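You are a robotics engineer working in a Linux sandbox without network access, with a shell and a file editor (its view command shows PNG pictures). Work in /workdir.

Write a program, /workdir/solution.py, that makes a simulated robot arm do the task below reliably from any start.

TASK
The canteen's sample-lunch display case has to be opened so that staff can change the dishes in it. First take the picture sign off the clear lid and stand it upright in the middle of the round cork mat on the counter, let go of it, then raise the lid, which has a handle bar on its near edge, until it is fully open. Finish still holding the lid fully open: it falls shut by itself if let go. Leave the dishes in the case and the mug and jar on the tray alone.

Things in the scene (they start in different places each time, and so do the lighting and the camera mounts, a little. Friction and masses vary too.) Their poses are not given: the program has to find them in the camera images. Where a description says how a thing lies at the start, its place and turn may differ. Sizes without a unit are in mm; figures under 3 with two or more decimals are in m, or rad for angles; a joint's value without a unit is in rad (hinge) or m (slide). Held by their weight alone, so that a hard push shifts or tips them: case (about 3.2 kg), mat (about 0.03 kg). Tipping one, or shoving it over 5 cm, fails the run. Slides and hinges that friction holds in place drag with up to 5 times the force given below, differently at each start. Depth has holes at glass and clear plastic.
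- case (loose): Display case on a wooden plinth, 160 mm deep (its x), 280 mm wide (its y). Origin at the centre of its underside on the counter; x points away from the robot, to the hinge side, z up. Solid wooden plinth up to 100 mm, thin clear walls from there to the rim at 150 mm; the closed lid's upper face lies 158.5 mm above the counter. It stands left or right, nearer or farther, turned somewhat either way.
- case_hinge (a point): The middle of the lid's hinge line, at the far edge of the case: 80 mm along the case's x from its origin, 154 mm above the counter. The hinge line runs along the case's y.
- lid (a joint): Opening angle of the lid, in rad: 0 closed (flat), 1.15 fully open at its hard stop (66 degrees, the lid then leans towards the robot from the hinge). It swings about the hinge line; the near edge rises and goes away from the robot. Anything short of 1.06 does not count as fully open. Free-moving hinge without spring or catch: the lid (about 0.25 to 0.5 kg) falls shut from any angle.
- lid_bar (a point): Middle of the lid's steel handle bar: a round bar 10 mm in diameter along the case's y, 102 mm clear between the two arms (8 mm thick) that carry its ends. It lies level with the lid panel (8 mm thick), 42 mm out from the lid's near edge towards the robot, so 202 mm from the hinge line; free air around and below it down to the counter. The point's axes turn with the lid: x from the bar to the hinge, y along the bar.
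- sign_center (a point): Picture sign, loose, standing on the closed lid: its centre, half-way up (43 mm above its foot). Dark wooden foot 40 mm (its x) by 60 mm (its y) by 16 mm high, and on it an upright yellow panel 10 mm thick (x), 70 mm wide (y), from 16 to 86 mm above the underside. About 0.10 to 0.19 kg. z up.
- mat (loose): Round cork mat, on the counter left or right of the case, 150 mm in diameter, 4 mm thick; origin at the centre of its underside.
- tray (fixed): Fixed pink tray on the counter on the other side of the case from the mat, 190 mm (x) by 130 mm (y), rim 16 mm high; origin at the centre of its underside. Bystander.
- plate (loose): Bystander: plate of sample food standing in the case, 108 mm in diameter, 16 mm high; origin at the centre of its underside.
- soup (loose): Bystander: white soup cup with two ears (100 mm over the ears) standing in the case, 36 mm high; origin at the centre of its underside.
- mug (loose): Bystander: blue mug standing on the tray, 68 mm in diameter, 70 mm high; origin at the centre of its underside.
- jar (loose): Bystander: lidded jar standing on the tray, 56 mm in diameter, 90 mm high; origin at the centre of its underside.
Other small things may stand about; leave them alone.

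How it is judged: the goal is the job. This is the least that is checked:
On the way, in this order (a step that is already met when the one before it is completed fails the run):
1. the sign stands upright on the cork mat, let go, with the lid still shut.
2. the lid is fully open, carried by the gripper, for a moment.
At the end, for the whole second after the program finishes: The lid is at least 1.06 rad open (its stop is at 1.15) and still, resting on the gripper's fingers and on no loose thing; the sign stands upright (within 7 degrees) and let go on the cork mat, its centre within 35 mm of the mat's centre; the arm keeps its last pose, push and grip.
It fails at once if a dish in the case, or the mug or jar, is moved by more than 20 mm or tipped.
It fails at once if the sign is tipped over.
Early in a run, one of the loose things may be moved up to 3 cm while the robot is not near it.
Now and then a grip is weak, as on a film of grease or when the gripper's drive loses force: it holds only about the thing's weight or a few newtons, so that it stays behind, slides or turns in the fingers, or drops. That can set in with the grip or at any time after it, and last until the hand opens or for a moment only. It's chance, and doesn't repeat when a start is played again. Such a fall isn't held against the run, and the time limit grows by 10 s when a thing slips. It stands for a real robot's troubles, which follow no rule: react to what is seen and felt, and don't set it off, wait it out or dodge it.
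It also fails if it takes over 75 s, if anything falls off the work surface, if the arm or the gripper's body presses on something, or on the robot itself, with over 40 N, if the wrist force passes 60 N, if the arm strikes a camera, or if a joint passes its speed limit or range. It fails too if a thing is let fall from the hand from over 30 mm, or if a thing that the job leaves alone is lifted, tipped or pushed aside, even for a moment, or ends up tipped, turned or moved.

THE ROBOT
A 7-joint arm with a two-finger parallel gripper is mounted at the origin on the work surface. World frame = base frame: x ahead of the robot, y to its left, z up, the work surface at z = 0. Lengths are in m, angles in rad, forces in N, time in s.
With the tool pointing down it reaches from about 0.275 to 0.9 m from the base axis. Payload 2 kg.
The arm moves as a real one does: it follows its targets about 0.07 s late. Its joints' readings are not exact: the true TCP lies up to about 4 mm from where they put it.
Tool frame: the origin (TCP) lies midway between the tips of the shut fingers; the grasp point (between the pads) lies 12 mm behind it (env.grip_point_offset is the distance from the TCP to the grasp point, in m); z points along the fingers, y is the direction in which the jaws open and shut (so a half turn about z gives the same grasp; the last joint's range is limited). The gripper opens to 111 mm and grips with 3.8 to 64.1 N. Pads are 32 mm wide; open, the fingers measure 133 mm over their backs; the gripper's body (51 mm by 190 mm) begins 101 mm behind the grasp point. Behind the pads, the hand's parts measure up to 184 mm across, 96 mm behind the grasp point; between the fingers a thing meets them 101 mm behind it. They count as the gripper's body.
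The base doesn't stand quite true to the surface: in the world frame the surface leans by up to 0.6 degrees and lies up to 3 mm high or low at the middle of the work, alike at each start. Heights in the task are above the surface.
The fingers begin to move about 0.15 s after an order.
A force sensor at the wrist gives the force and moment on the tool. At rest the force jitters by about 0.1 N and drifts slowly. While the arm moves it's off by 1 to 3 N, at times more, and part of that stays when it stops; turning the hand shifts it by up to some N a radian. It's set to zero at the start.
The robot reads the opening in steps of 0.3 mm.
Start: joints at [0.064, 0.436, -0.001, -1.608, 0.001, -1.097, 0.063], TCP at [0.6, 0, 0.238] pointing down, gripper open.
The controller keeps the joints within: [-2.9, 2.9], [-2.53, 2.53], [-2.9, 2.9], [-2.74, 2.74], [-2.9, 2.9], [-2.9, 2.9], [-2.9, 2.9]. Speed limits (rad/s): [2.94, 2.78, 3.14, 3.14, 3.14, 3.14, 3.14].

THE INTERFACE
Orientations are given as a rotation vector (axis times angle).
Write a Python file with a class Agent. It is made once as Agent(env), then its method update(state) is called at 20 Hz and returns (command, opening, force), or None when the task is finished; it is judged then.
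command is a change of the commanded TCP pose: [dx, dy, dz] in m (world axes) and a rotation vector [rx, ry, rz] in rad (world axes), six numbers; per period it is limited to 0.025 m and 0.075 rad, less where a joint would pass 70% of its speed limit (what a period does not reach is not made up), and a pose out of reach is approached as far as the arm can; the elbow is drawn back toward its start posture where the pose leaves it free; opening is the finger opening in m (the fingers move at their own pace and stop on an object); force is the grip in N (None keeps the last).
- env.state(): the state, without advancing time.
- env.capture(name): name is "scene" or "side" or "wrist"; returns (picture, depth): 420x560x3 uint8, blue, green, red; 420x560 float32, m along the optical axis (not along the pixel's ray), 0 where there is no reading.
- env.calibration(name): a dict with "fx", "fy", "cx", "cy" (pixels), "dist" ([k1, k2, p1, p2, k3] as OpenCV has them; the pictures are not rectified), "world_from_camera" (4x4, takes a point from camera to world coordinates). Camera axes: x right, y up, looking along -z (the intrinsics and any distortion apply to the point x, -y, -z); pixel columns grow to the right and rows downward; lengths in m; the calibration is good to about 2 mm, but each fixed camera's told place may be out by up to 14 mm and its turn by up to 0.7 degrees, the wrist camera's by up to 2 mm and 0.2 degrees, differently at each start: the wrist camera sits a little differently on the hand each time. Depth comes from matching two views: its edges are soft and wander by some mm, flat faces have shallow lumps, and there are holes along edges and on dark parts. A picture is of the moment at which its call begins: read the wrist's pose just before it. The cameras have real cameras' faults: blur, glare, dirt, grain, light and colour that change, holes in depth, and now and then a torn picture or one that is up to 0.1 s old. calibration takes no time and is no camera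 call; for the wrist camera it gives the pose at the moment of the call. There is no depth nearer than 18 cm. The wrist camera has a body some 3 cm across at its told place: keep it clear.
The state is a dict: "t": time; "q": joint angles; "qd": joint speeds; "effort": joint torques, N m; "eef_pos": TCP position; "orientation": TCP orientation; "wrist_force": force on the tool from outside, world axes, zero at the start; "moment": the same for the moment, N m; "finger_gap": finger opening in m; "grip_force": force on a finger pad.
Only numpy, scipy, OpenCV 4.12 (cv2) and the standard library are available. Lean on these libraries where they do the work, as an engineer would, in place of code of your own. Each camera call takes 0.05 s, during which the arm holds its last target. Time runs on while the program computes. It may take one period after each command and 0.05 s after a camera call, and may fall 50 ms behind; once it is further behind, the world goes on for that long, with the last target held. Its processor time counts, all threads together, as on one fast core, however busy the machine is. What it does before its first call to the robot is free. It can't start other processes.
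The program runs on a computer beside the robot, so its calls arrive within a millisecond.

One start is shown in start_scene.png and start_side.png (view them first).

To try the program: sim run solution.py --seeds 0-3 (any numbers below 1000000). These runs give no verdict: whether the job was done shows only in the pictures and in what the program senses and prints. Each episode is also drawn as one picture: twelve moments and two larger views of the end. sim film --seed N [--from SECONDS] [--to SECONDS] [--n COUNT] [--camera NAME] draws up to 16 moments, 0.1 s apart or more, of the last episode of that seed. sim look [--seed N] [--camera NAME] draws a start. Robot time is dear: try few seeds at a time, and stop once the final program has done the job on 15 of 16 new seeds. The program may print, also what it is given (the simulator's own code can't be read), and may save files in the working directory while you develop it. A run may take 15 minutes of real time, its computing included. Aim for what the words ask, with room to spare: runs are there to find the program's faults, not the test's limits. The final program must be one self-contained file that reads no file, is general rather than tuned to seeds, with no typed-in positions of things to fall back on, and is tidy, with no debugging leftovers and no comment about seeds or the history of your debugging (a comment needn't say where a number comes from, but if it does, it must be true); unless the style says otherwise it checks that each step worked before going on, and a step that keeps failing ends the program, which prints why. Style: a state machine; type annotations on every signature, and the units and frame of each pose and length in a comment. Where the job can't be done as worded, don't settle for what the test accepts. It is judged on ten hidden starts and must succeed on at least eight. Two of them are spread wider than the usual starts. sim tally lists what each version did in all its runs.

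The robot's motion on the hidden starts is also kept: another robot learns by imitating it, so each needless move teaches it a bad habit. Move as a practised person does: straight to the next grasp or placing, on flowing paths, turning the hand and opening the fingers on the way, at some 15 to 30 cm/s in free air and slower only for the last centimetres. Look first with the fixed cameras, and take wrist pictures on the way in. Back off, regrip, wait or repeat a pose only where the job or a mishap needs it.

View /workdir/start_scene.png

View /workdir/start_side.png

```bash
cd /workdir; ls -la; sim --help; sim run --help; sim look --help; sim film --help; nproc; python3 -c "import numpy, scipy, cv2; print(numpy.__version__, scipy.__version__, cv2.__version__)"; python3 -c "import matplotlib"
```

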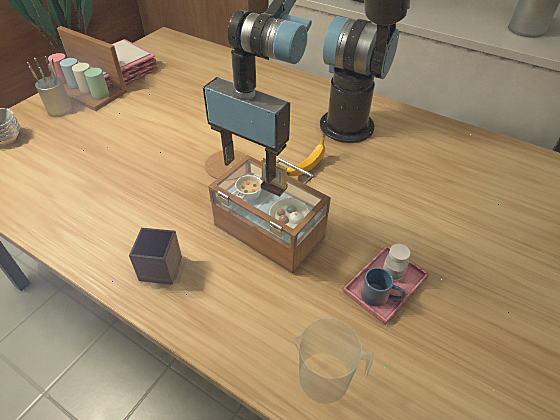

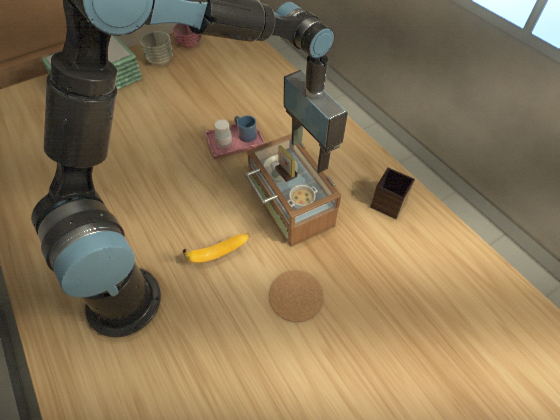

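```text
total 764
drwxr-xr-x  3 agent agent   4096 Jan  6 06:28 .
drwxr-xr-x 23 root  root    4096 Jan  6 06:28 ..
drwxr-xr-x  2 agent agent   4096 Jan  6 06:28 pics
-rw-r--r--  1 agent agent 409313 Jan  1  1970 start_scene.png
-rw-r--r--  1 agent agent 359525 Jan  1  1970 start_side.png
usage: sim [-h] {run,look,film,tally} ...

positional arguments:
  {run,look,film,tally}

options:
  -h, --help            show this help message and exit
usage: sim run [-h] [--seeds SEEDS] [--film] program

positional arguments:
  program

options:
  -h, --help     show this help message and exit
  --seeds SEEDS
  --film
usage: sim look [-h] [--seed SEED] [--camera CAMERA]

options:
  -h, --help       show this help message and exit
  --seed SEED
  --camera CAMERA
usage: sim film [-h] [--seed SEED] [--from START] [--to STOP] [--n N]
                [--camera CAMERA]

options:
  -h, --help       show this help message and exit
  --seed SEED
  --from START
  --to STOP
  --n N
  --camera CAMERA
4
2.3.5 1.16.1 4.12.0
Traceback (most recent call last):
  File "<string>", line 1, in <module>
    import matplotlib
ModuleNotFoundError: No module named 'matplotlib'
```

```bash
cd /workdir; mkdir -p data; cat > grab.py <<'E'
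import numpy as np, pickle, os, time
class Agent:
    def __init__(s, env):
        s.env=env
        print([a for a in dir(env) if not a.startswith('_')], env.grip_point_offset)
    def update(s, st):
        d={'state':st}
        for n in ('scene','side','wrist'):
            c=s.env.calibration(n); im,dp=s.env.capture(n); d[n]=(im,dp,c)
        k=len([f for f in os.listdir('data') if f.startswith('g')])
        pickle.dump(d,open(f'data/g{k}.pkl','wb'))
        if k==0:
            print(st)
            for n in ('scene','side','wrist'): print(n,d[n][2])
        return None
E
time sim run grab.py --seeds 0-11; ls data pics
```

```text
seed 0: ran (1.45 s)
  peaks (forces smoothed over 0.04 s; joint_speed as a share of its limit): {'wrist_N': 0.01, 'joint_speed': 0.0}
  printed:
    ['Unreachable', 'calibration', 'capture', 'grip_point_offset', 'state'] 0.0115
    {'t': 0.0, 'q': array([ 6.43895216e-02,  4.36299954e-01, -1.12503210e-03, -1.60822864e+00,
            7.19404777e-04, -1.09712729e+00,  6.30086956e-02]), 'qd': array([-0.00196433, -0.00089281, -0.00177644, -0.0002914 ,  0.00088265,
            0.00257264,  0.00030482]), 'effort': array([ 2.09065671e-01, -4.50059448e+01, -1.98697188e+00,  1.51867673e+01,
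           -7.03181645e-01, -5.59998965e-03,  1.67668724e-02]), 'eef_pos': array([5.99986724e-01, 1.10383834e-04, 2.38452194e-01]), 'orientation': array([-3.14143219e+00, -5.18184134e-05,  1.14947147e-04]), 'wrist_force': array([0., 0., 0.]), 'moment': array([-0.00216594, -0.00140101, -0.00325792]), 'grip_force': 0.0, 'finger_gap': 0.111248}
    scene {'fx': 428.39124999999996, 'fy': 428.39124999999996, 'cx': 276.79625000000004, 'cy': 189.97875, 'dist': array([0., 0., 0., 0., 0.]), 'world_from_camera': array([[-0.54898815, -0.58815354,  0.59387493,  1.20183899],
           [ 0.83580074, -0.39225487,  0.38415263,  0.47393766],
           [ 0.0070096 ,  0.70725635,  0.70692243,  0.95583082],
           [ 0.        ,  0.        ,  0.        ,  1.        ]])}
    side {'fx': 428.39124999999996, 'fy': 428.39124999999996, 'cx': 276.79625000000004, 'cy': 189.97875, 'dist': array([0., 0., 0., 0., 0.]), 'world_from_camera': array([[ 0.83257696,  0.42307344, -0.35752549,  0.0763053 ],
           [-0.55388179,  0.64232942, -0.52974322, -0.65391709],
           [ 0.00552885,  0.63907886,  0.76912134,  1.09720041],
           [ 0.        ,  0.        ,  0.        ,  1.        ]])}
    wrist {'fx': 344.28625, 'fy': 343.76125, 'cx': 277.84625, 'cy': 206.6825, 'dist': array([-0.05395,  0.05936, -0.00029,  0.0005 , -0.01968]), 'world_from_camera': array([[ 7.92055175e-04,  9.63883671e-01,  2.66322439e-01,
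             6.84529833e-01],
           [-9.99999598e-01,  8.75544667e-04, -1.94757720e-04,
            -1.86032124e-02],
           [-4.20900978e-04, -2.66322178e-01,  9.63883977e-01,
             4.35533019e-01],
           [ 0.00000000e+00,  0.00000000e+00,  0.00000000e+00,
             1.00000000e+00]])}
seed 1: ran (1.45 s)
  peaks (forces smoothed over 0.04 s; joint_speed as a share of its limit): {'wrist_N': 0.01, 'joint_speed': 0.0}
  printed:
    ['Unreachable', 'calibration', 'capture', 'grip_point_offset', 'state'] 0.0115
seed 2: ran (1.45 s)
  peaks (forces smoothed over 0.04 s; joint_speed as a share of its limit): {'wrist_N': 0.01, 'joint_speed': 0.0}
  printed:
    ['Unreachable', 'calibration', 'capture', 'grip_point_offset', 'state'] 0.0115
seed 3: ran (1.45 s)
  peaks (forces smoothed over 0.04 s; joint_speed as a share of its limit): {'wrist_N': 0.01, 'joint_speed': 0.0}
  printed:
    ['Unreachable', 'calibration', 'capture', 'grip_point_offset', 'state'] 0.0115
seed 4: ran (1.45 s)
  peaks (forces smoothed over 0.04 s; joint_speed as a share of its limit): {'wrist_N': 0.01, 'joint_speed': 0.0}
  printed:
    ['Unreachable', 'calibration', 'capture', 'grip_point_offset', 'state'] 0.0115
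seed 5: ran (1.45 s)
  peaks (forces smoothed over 0.04 s; joint_speed as a share of its limit): {'wrist_N': 0.01, 'joint_speed': 0.0}
  printed:
    ['Unreachable', 'calibration', 'capture', 'grip_point_offset', 'state'] 0.0115
seed 6: ran (1.45 s)
  peaks (forces smoothed over 0.04 s; joint_speed as a share of its limit): {'wrist_N': 0.01, 'joint_speed': 0.0}
  printed:
    ['Unreachable', 'calibration', 'capture', 'grip_point_offset', 'state'] 0.0115
seed 7: ran (1.45 s)
  peaks (forces smoothed over 0.04 s; joint_speed as a share of its limit): {'wrist_N': 0.01, 'joint_speed': 0.0}
  printed:
    ['Unreachable', 'calibration', 'capture', 'grip_point_offset', 'state'] 0.0115
seed 8: ran (1.45 s)
  peaks (forces smoothed over 0.04 s; joint_speed as a share of its limit): {'wrist_N': 0.01, 'joint_speed': 0.0}
  printed:
    ['Unreachable', 'calibration', 'capture', 'grip_point_offset', 'state'] 0.0115
seed 9: ran (1.45 s)
  peaks (forces smoothed over 0.04 s; joint_speed as a share of its limit): {'wrist_N': 0.01, 'joint_speed': 0.0}
  printed:
    ['Unreachable', 'calibration', 'capture', 'grip_point_offset', 'state'] 0.0115
seed 10: ran (1.45 s)
  peaks (forces smoothed over 0.04 s; joint_speed as a share of its limit): {'wrist_N': 0.01, 'joint_speed': 0.0}
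  printed:
    ['Unreachable', 'calibration', 'capture', 'grip_point_offset', 'state'] 0.0115
seed 11: ran (1.45 s)
  peaks (forces smoothed over 0.04 s; joint_speed as a share of its limit): {'wrist_N': 0.01, 'joint_speed': 0.0}
  printed:
    ['Unreachable', 'calibration', 'capture', 'grip_point_offset', 'state'] 0.0115
12 run
data:
g0.pkl
g1.pkl
g10.pkl
g11.pkl
g2.pkl
g3.pkl
g4.pkl
g5.pkl
g6.pkl
g7.pkl
g8.pkl
g9.pkl

pics:

real	0m35.852s
user	0m0.050s
sys	0m0.012s
```

```bash
cd /workdir; cat > view.py <<'E'
import pickle, numpy as np, cv2
for name in ('scene','side','wrist'):
    ims=[pickle.load(open(f'data/g{k}.pkl','rb'))[name][0] for k in range(12)]
    cv2.imwrite(f'pics/all_{name}.png',np.vstack([np.hstack(ims[i*3:i*3+3]) for i in range(4)]))
d=pickle.load(open('data/g0.pkl','rb'))
rows=[]
for n in ('scene','side','wrist'):
    im,dp,c=d[n]
    v=dp[dp>0]; lo,hi=np.percentile(v,[1,90])
    col=cv2.applyColorMap((np.clip((dp-lo)/(hi-lo),0,1)*255).astype(np.uint8),cv2.COLORMAP_TURBO); col[dp==0]=0
    rows.append(np.hstack([im,col]))
cv2.imwrite('pics/d0.png',np.vstack(rows))
E
python3 view.py
```

View /workdir/pics/all_scene.png

View /workdir/pics/all_side.png

View /workdir/pics/all_wrist.png

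View /workdir/pics/d0.png

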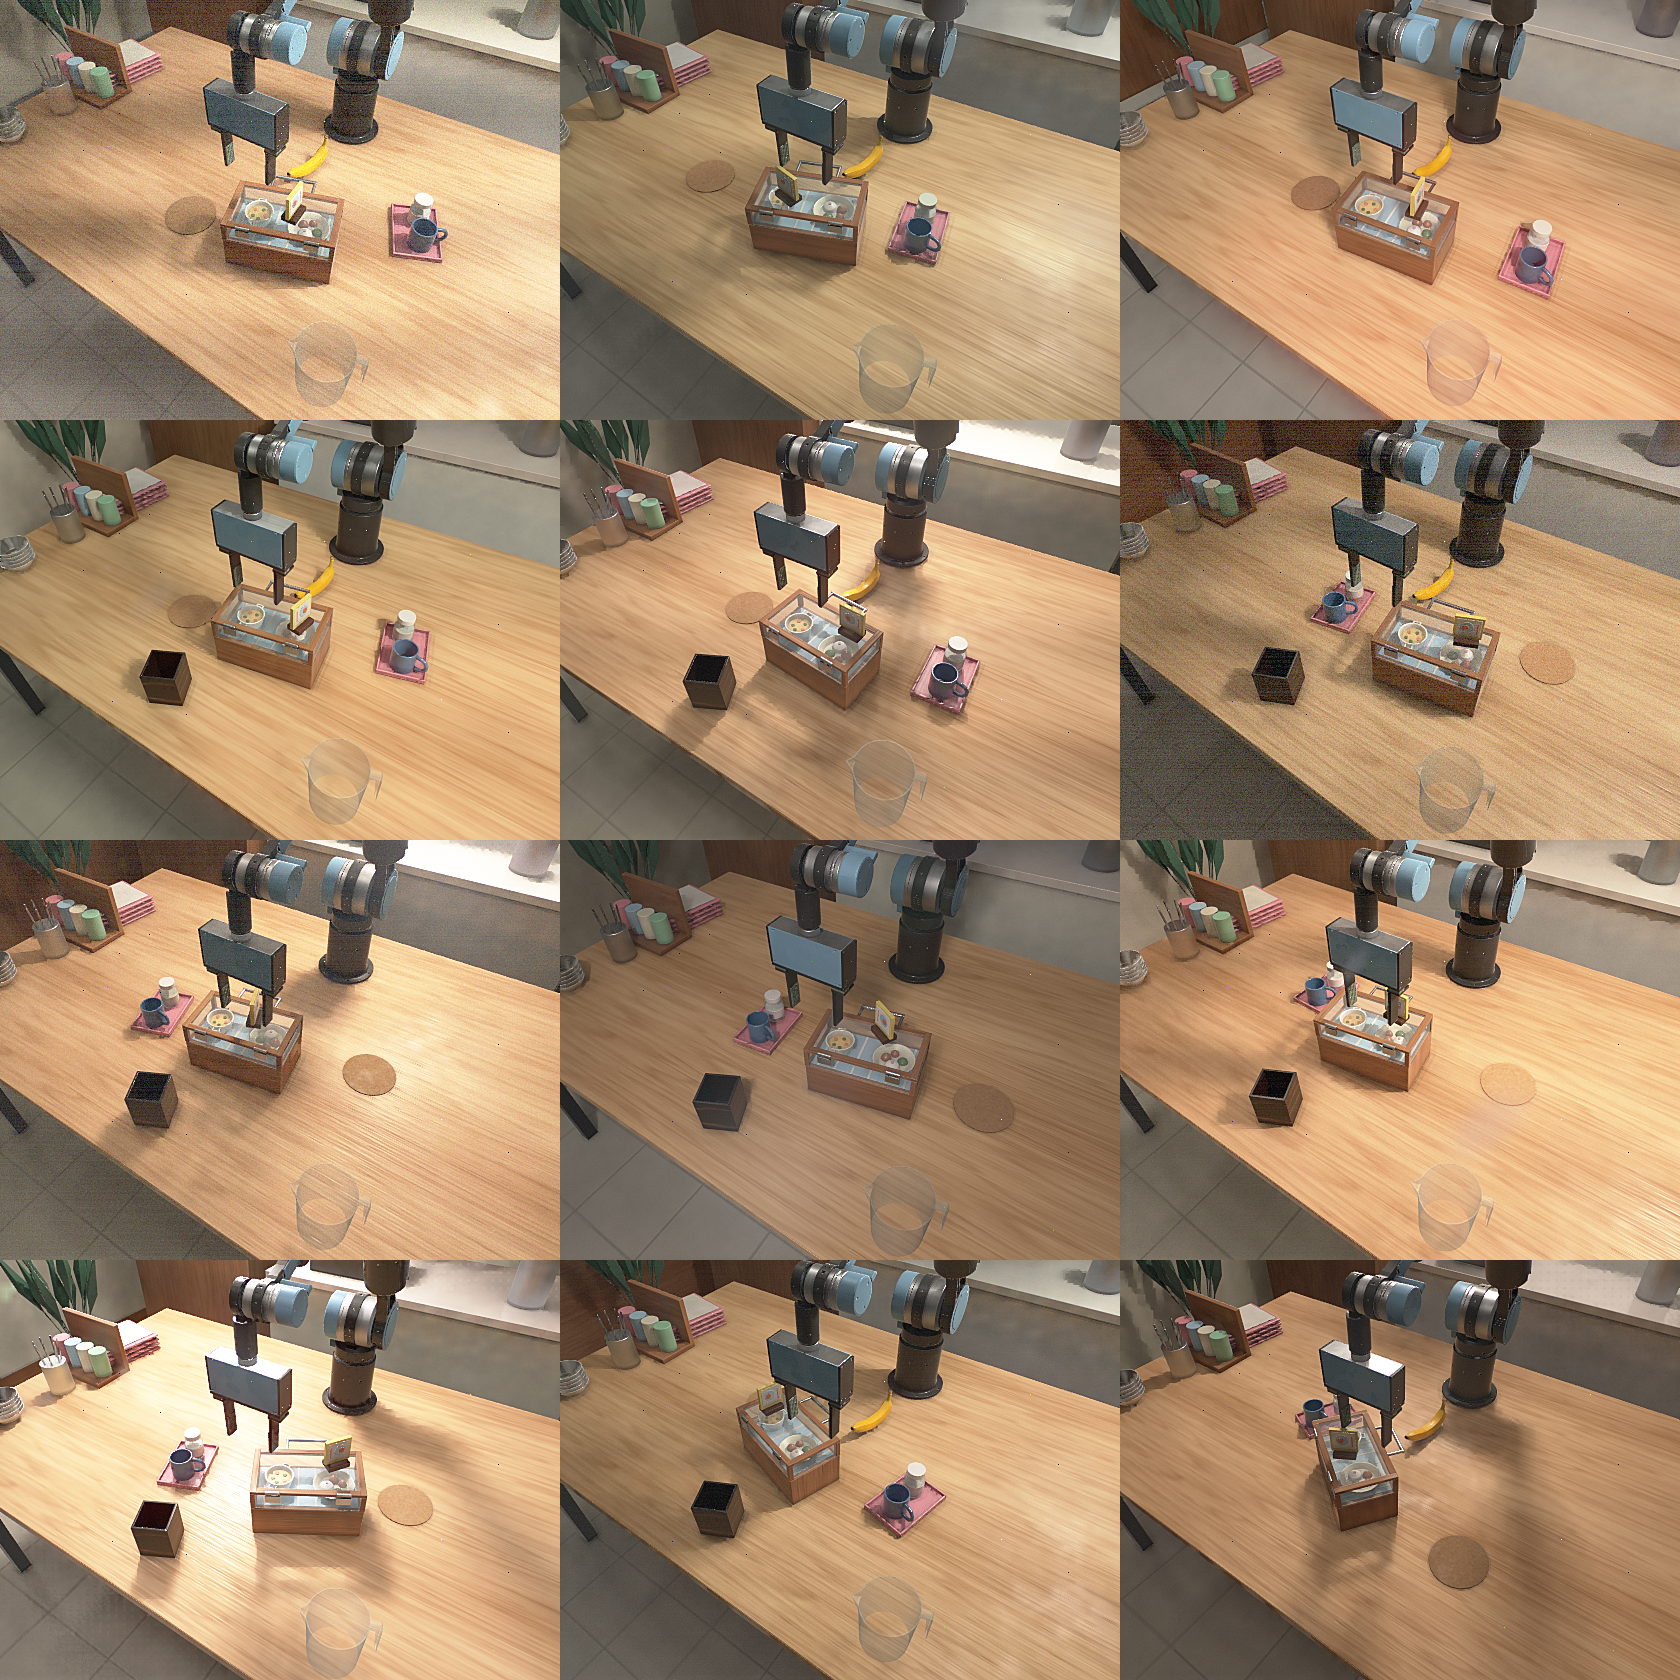

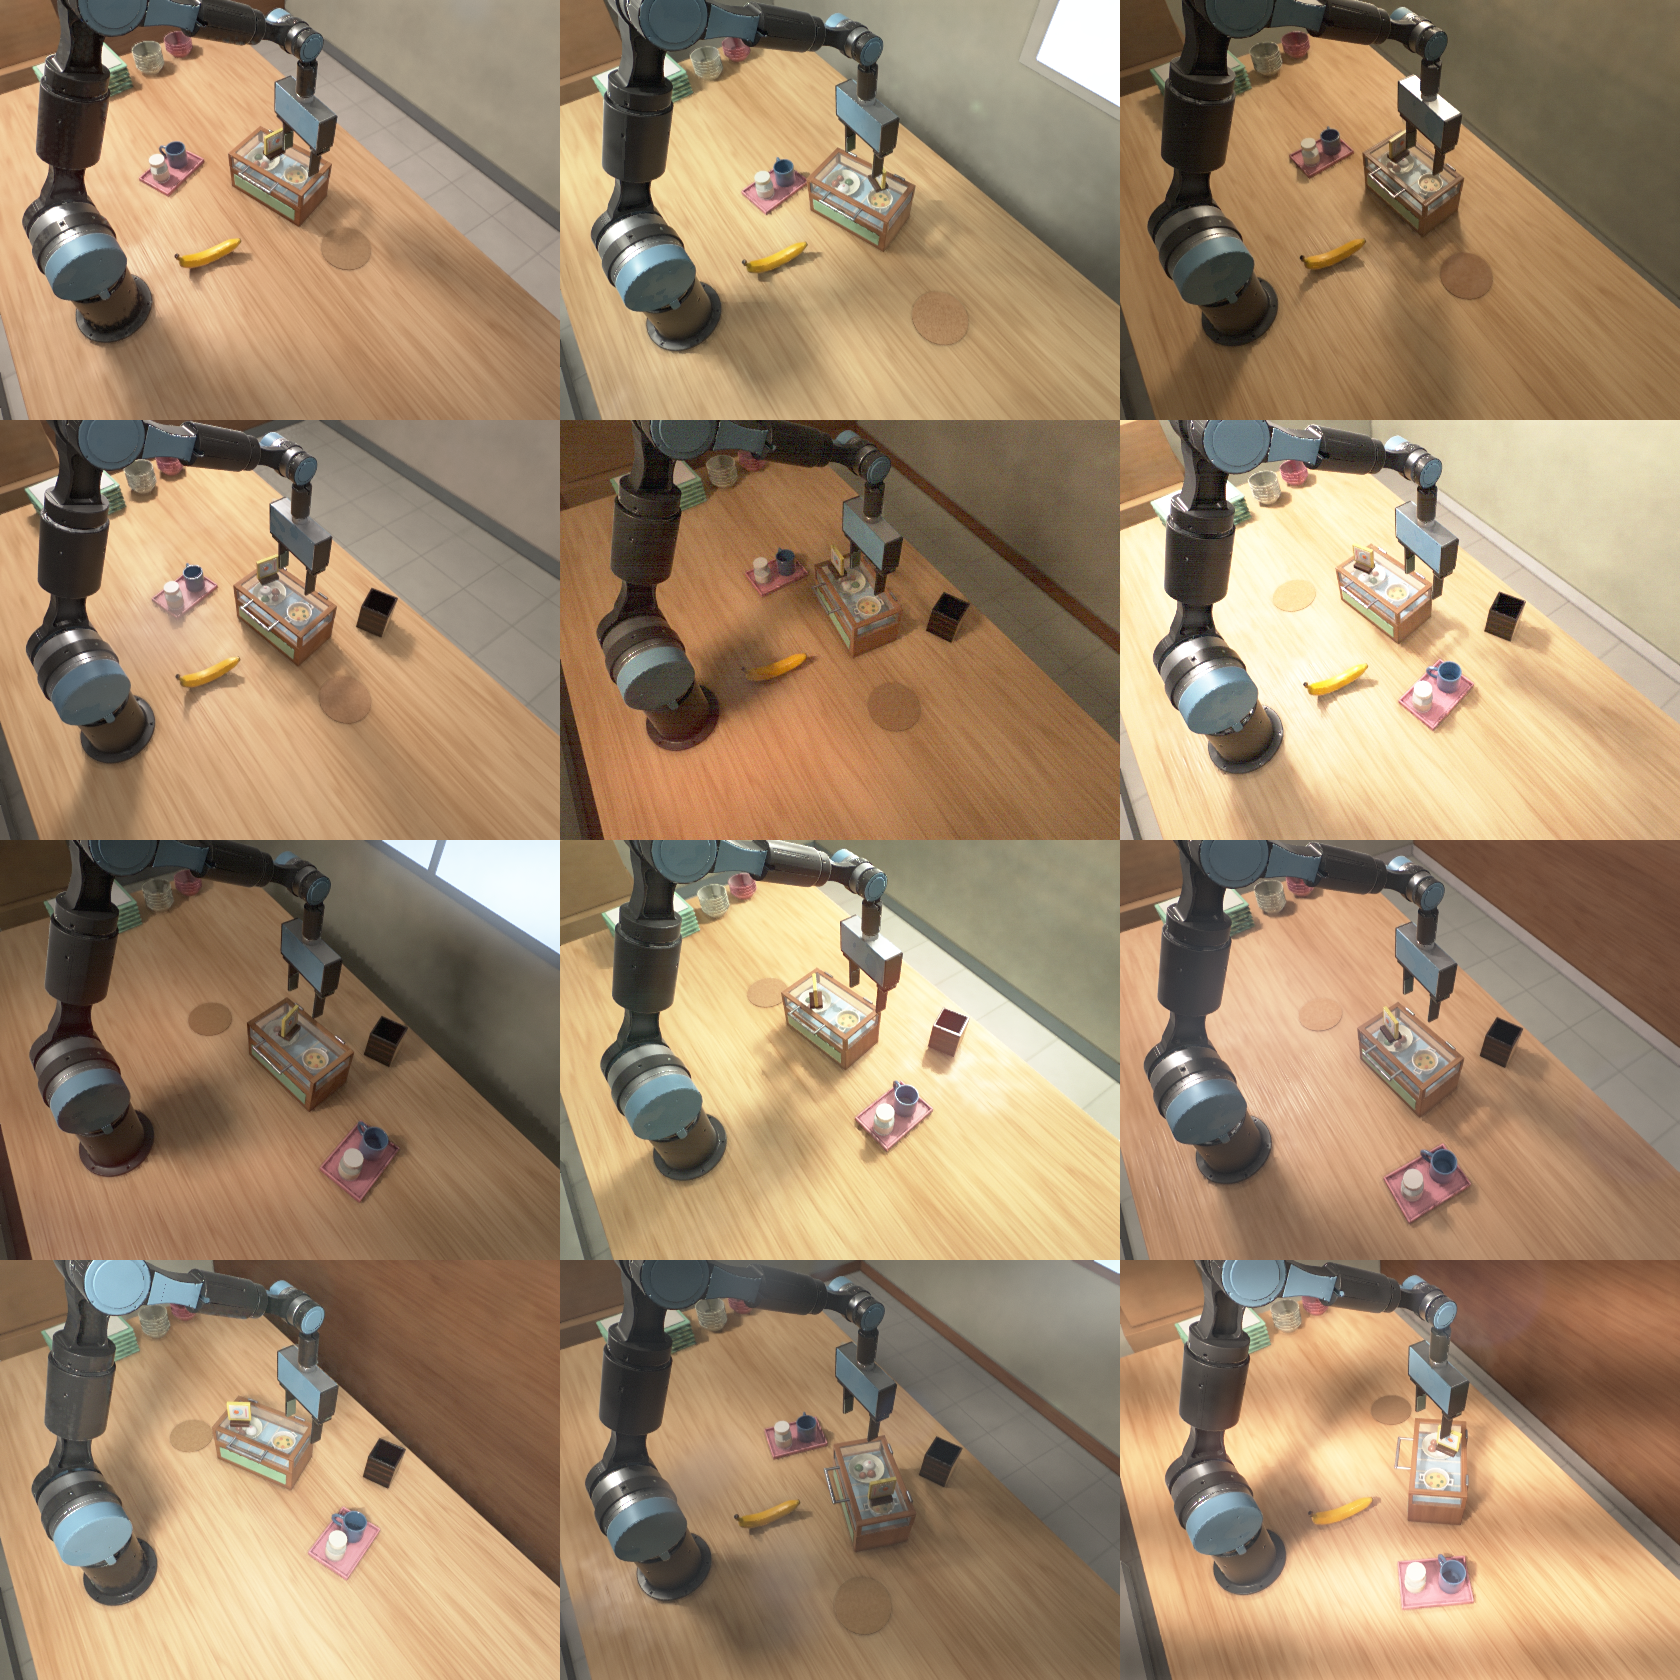

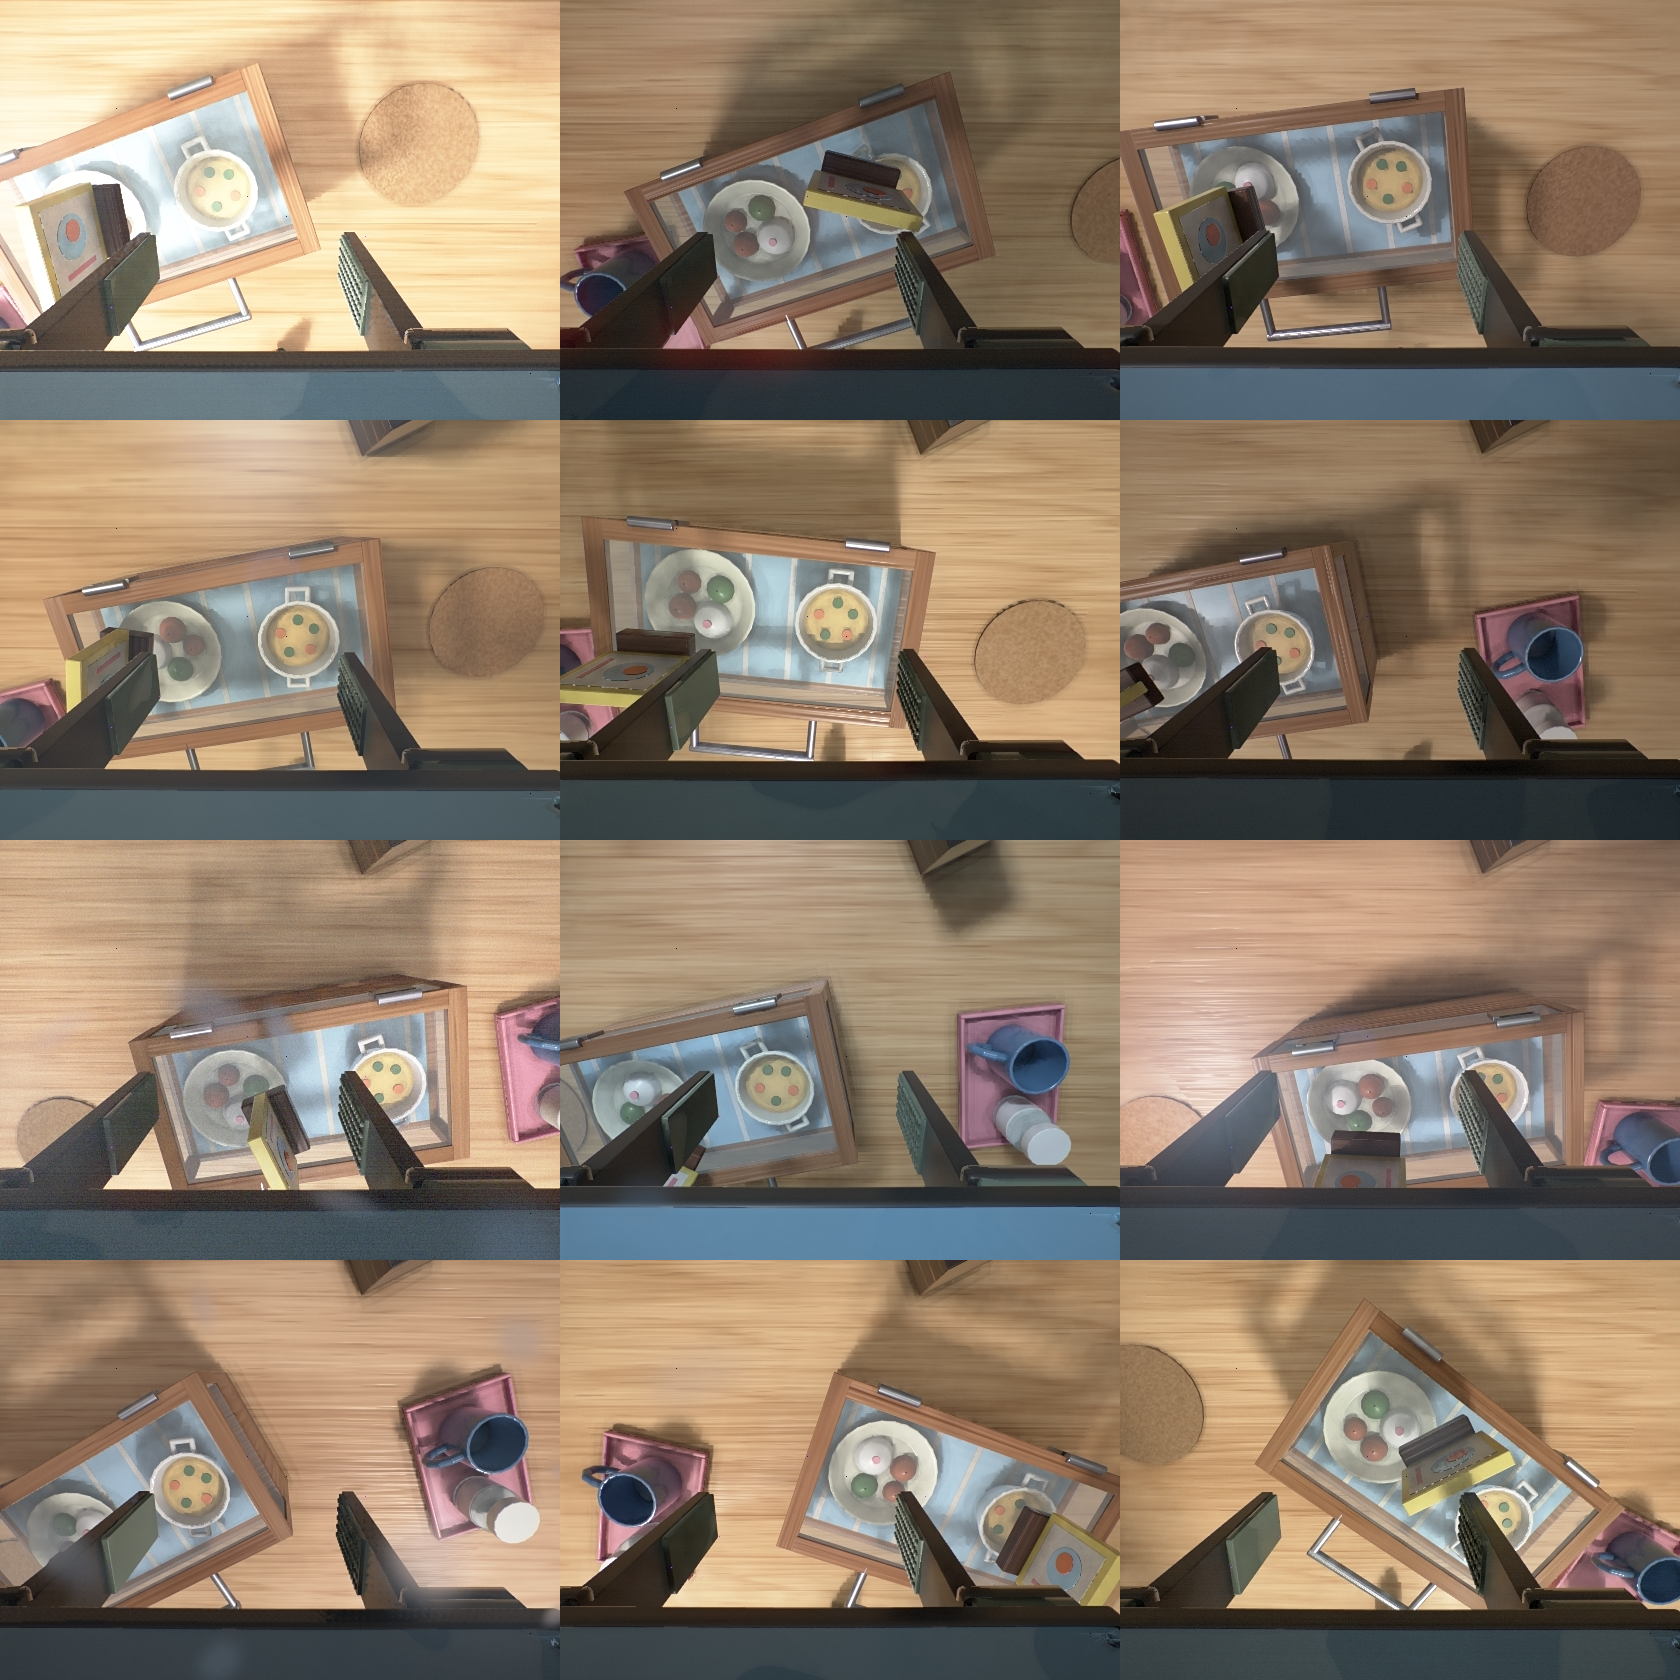

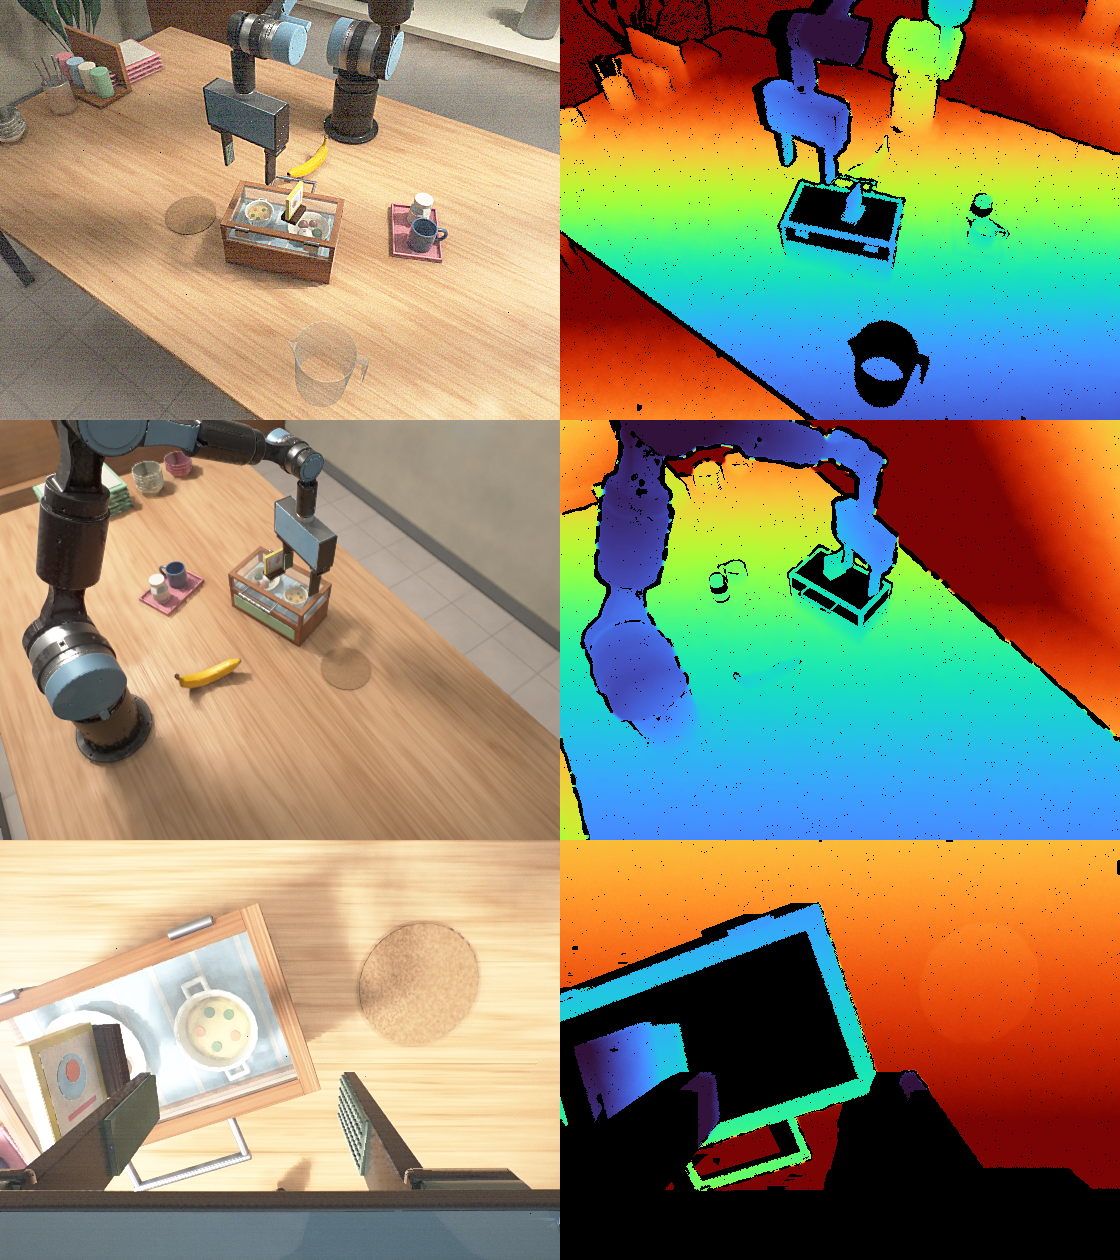

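```bash
cd /workdir; cat > util.py <<'E'
import pickle, numpy as np, cv2
def load(k): return pickle.load(open(f'data/g{k}.pkl','rb'))
def cloud(dp,c):
    K=np.array([[c['fx'],0,c['cx']],[0,c['fy'],c['cy']],[0,0,1]])
    v,u=np.mgrid[:420,:560]
    n=cv2.undistortPoints(np.stack([u,v],-1).reshape(-1,1,2).astype(np.float32),K,c['dist']).reshape(420,560,2)
    P=np.dstack([n[...,0]*dp,-n[...,1]*dp,-dp]); T=c['world_from_camera']
    return P@T[:3,:3].T+T[:3,3]
E
cat > v2.py <<'E'
from util import *
rows=[]
for k in (0,5,8,11):
    d=load(k); row=[]
    img=np.zeros((500,500,3),np.uint8); img2=img.copy(); img3=img.copy()
    for i,n in enumerate(('scene','side','wrist')):
        im,dp,c=d[n]; P=cloud(dp,c)[dp>0]
        t=P[(np.abs(P[:,2])<0.03)&(P[:,0]>.2)&(P[:,0]<.85)&(np.abs(P[:,1])<.5)]
        for it in range(4):
            A=np.c_[t[:,0]-.55,t[:,1],np.ones(len(t))]; w=np.linalg.lstsq(A,t[:,2],rcond=None)[0]; r=t[:,2]-A@w; t=t[np.abs(r)<2.5*r.std()]
        print(k,n,np.round(w,4),round(r.std(),4))
        P[:,2]-=np.c_[P[:,0]-.55,P[:,1],np.ones(len(P))]@w
        for I,(lo,hi) in ((img,(.145,.17)),(img2,(.18,.25))):
            Q=P[(P[:,2]>lo)&(P[:,2]<hi)]
            r_=((0.83-Q[:,0])*1000).astype(int); c_=((0.25-Q[:,1])*1000).astype(int); m=(r_>=0)&(r_<500)&(c_>=0)&(c_<500)
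            I[r_[m],c_[m],i]=255
        Q=P[(np.abs(P[:,1])<.25)]
        r_=((0.4-Q[:,2])*1000).astype(int); c_=((Q[:,0]-.33)*1000).astype(int); m=(r_>=0)&(r_<500)&(c_>=0)&(c_<500)
        img3[r_[m],c_[m],i]=255
    rows.append(cv2.dilate(np.hstack([img,img2,img3]),np.ones((2,2))))
cv2.imwrite('pics/t.png',np.vstack(rows))
E
python3 v2.py
```

View /workdir/pics/t.png

```text
0 scene [-0.0035  0.0038  0.0078] 0.0027
0 side [-0.0027  0.0015 -0.0051] 0.003
0 wrist [0.0027 0.0032 0.001 ] 0.0009
5 scene [ 0.0004 -0.0092  0.0051] 0.0027
5 side [0.0085 0.0018 0.0067] 0.003
5 wrist [0.0036 0.0001 0.0001] 0.0009
8 scene [ 0.0094  0.005  -0.0065] 0.0027
8 side [ 0.0002  0.0042 -0.0084] 0.0031
8 wrist [ 0.0053 -0.0002  0.0018] 0.0009
11 scene [ 0.0005 -0.0074  0.0009] 0.0026
11 side [ 0.0066 -0.0024  0.0048] 0.0031
11 wrist [ 0.0026 -0.0017 -0.0005] 0.0011
```

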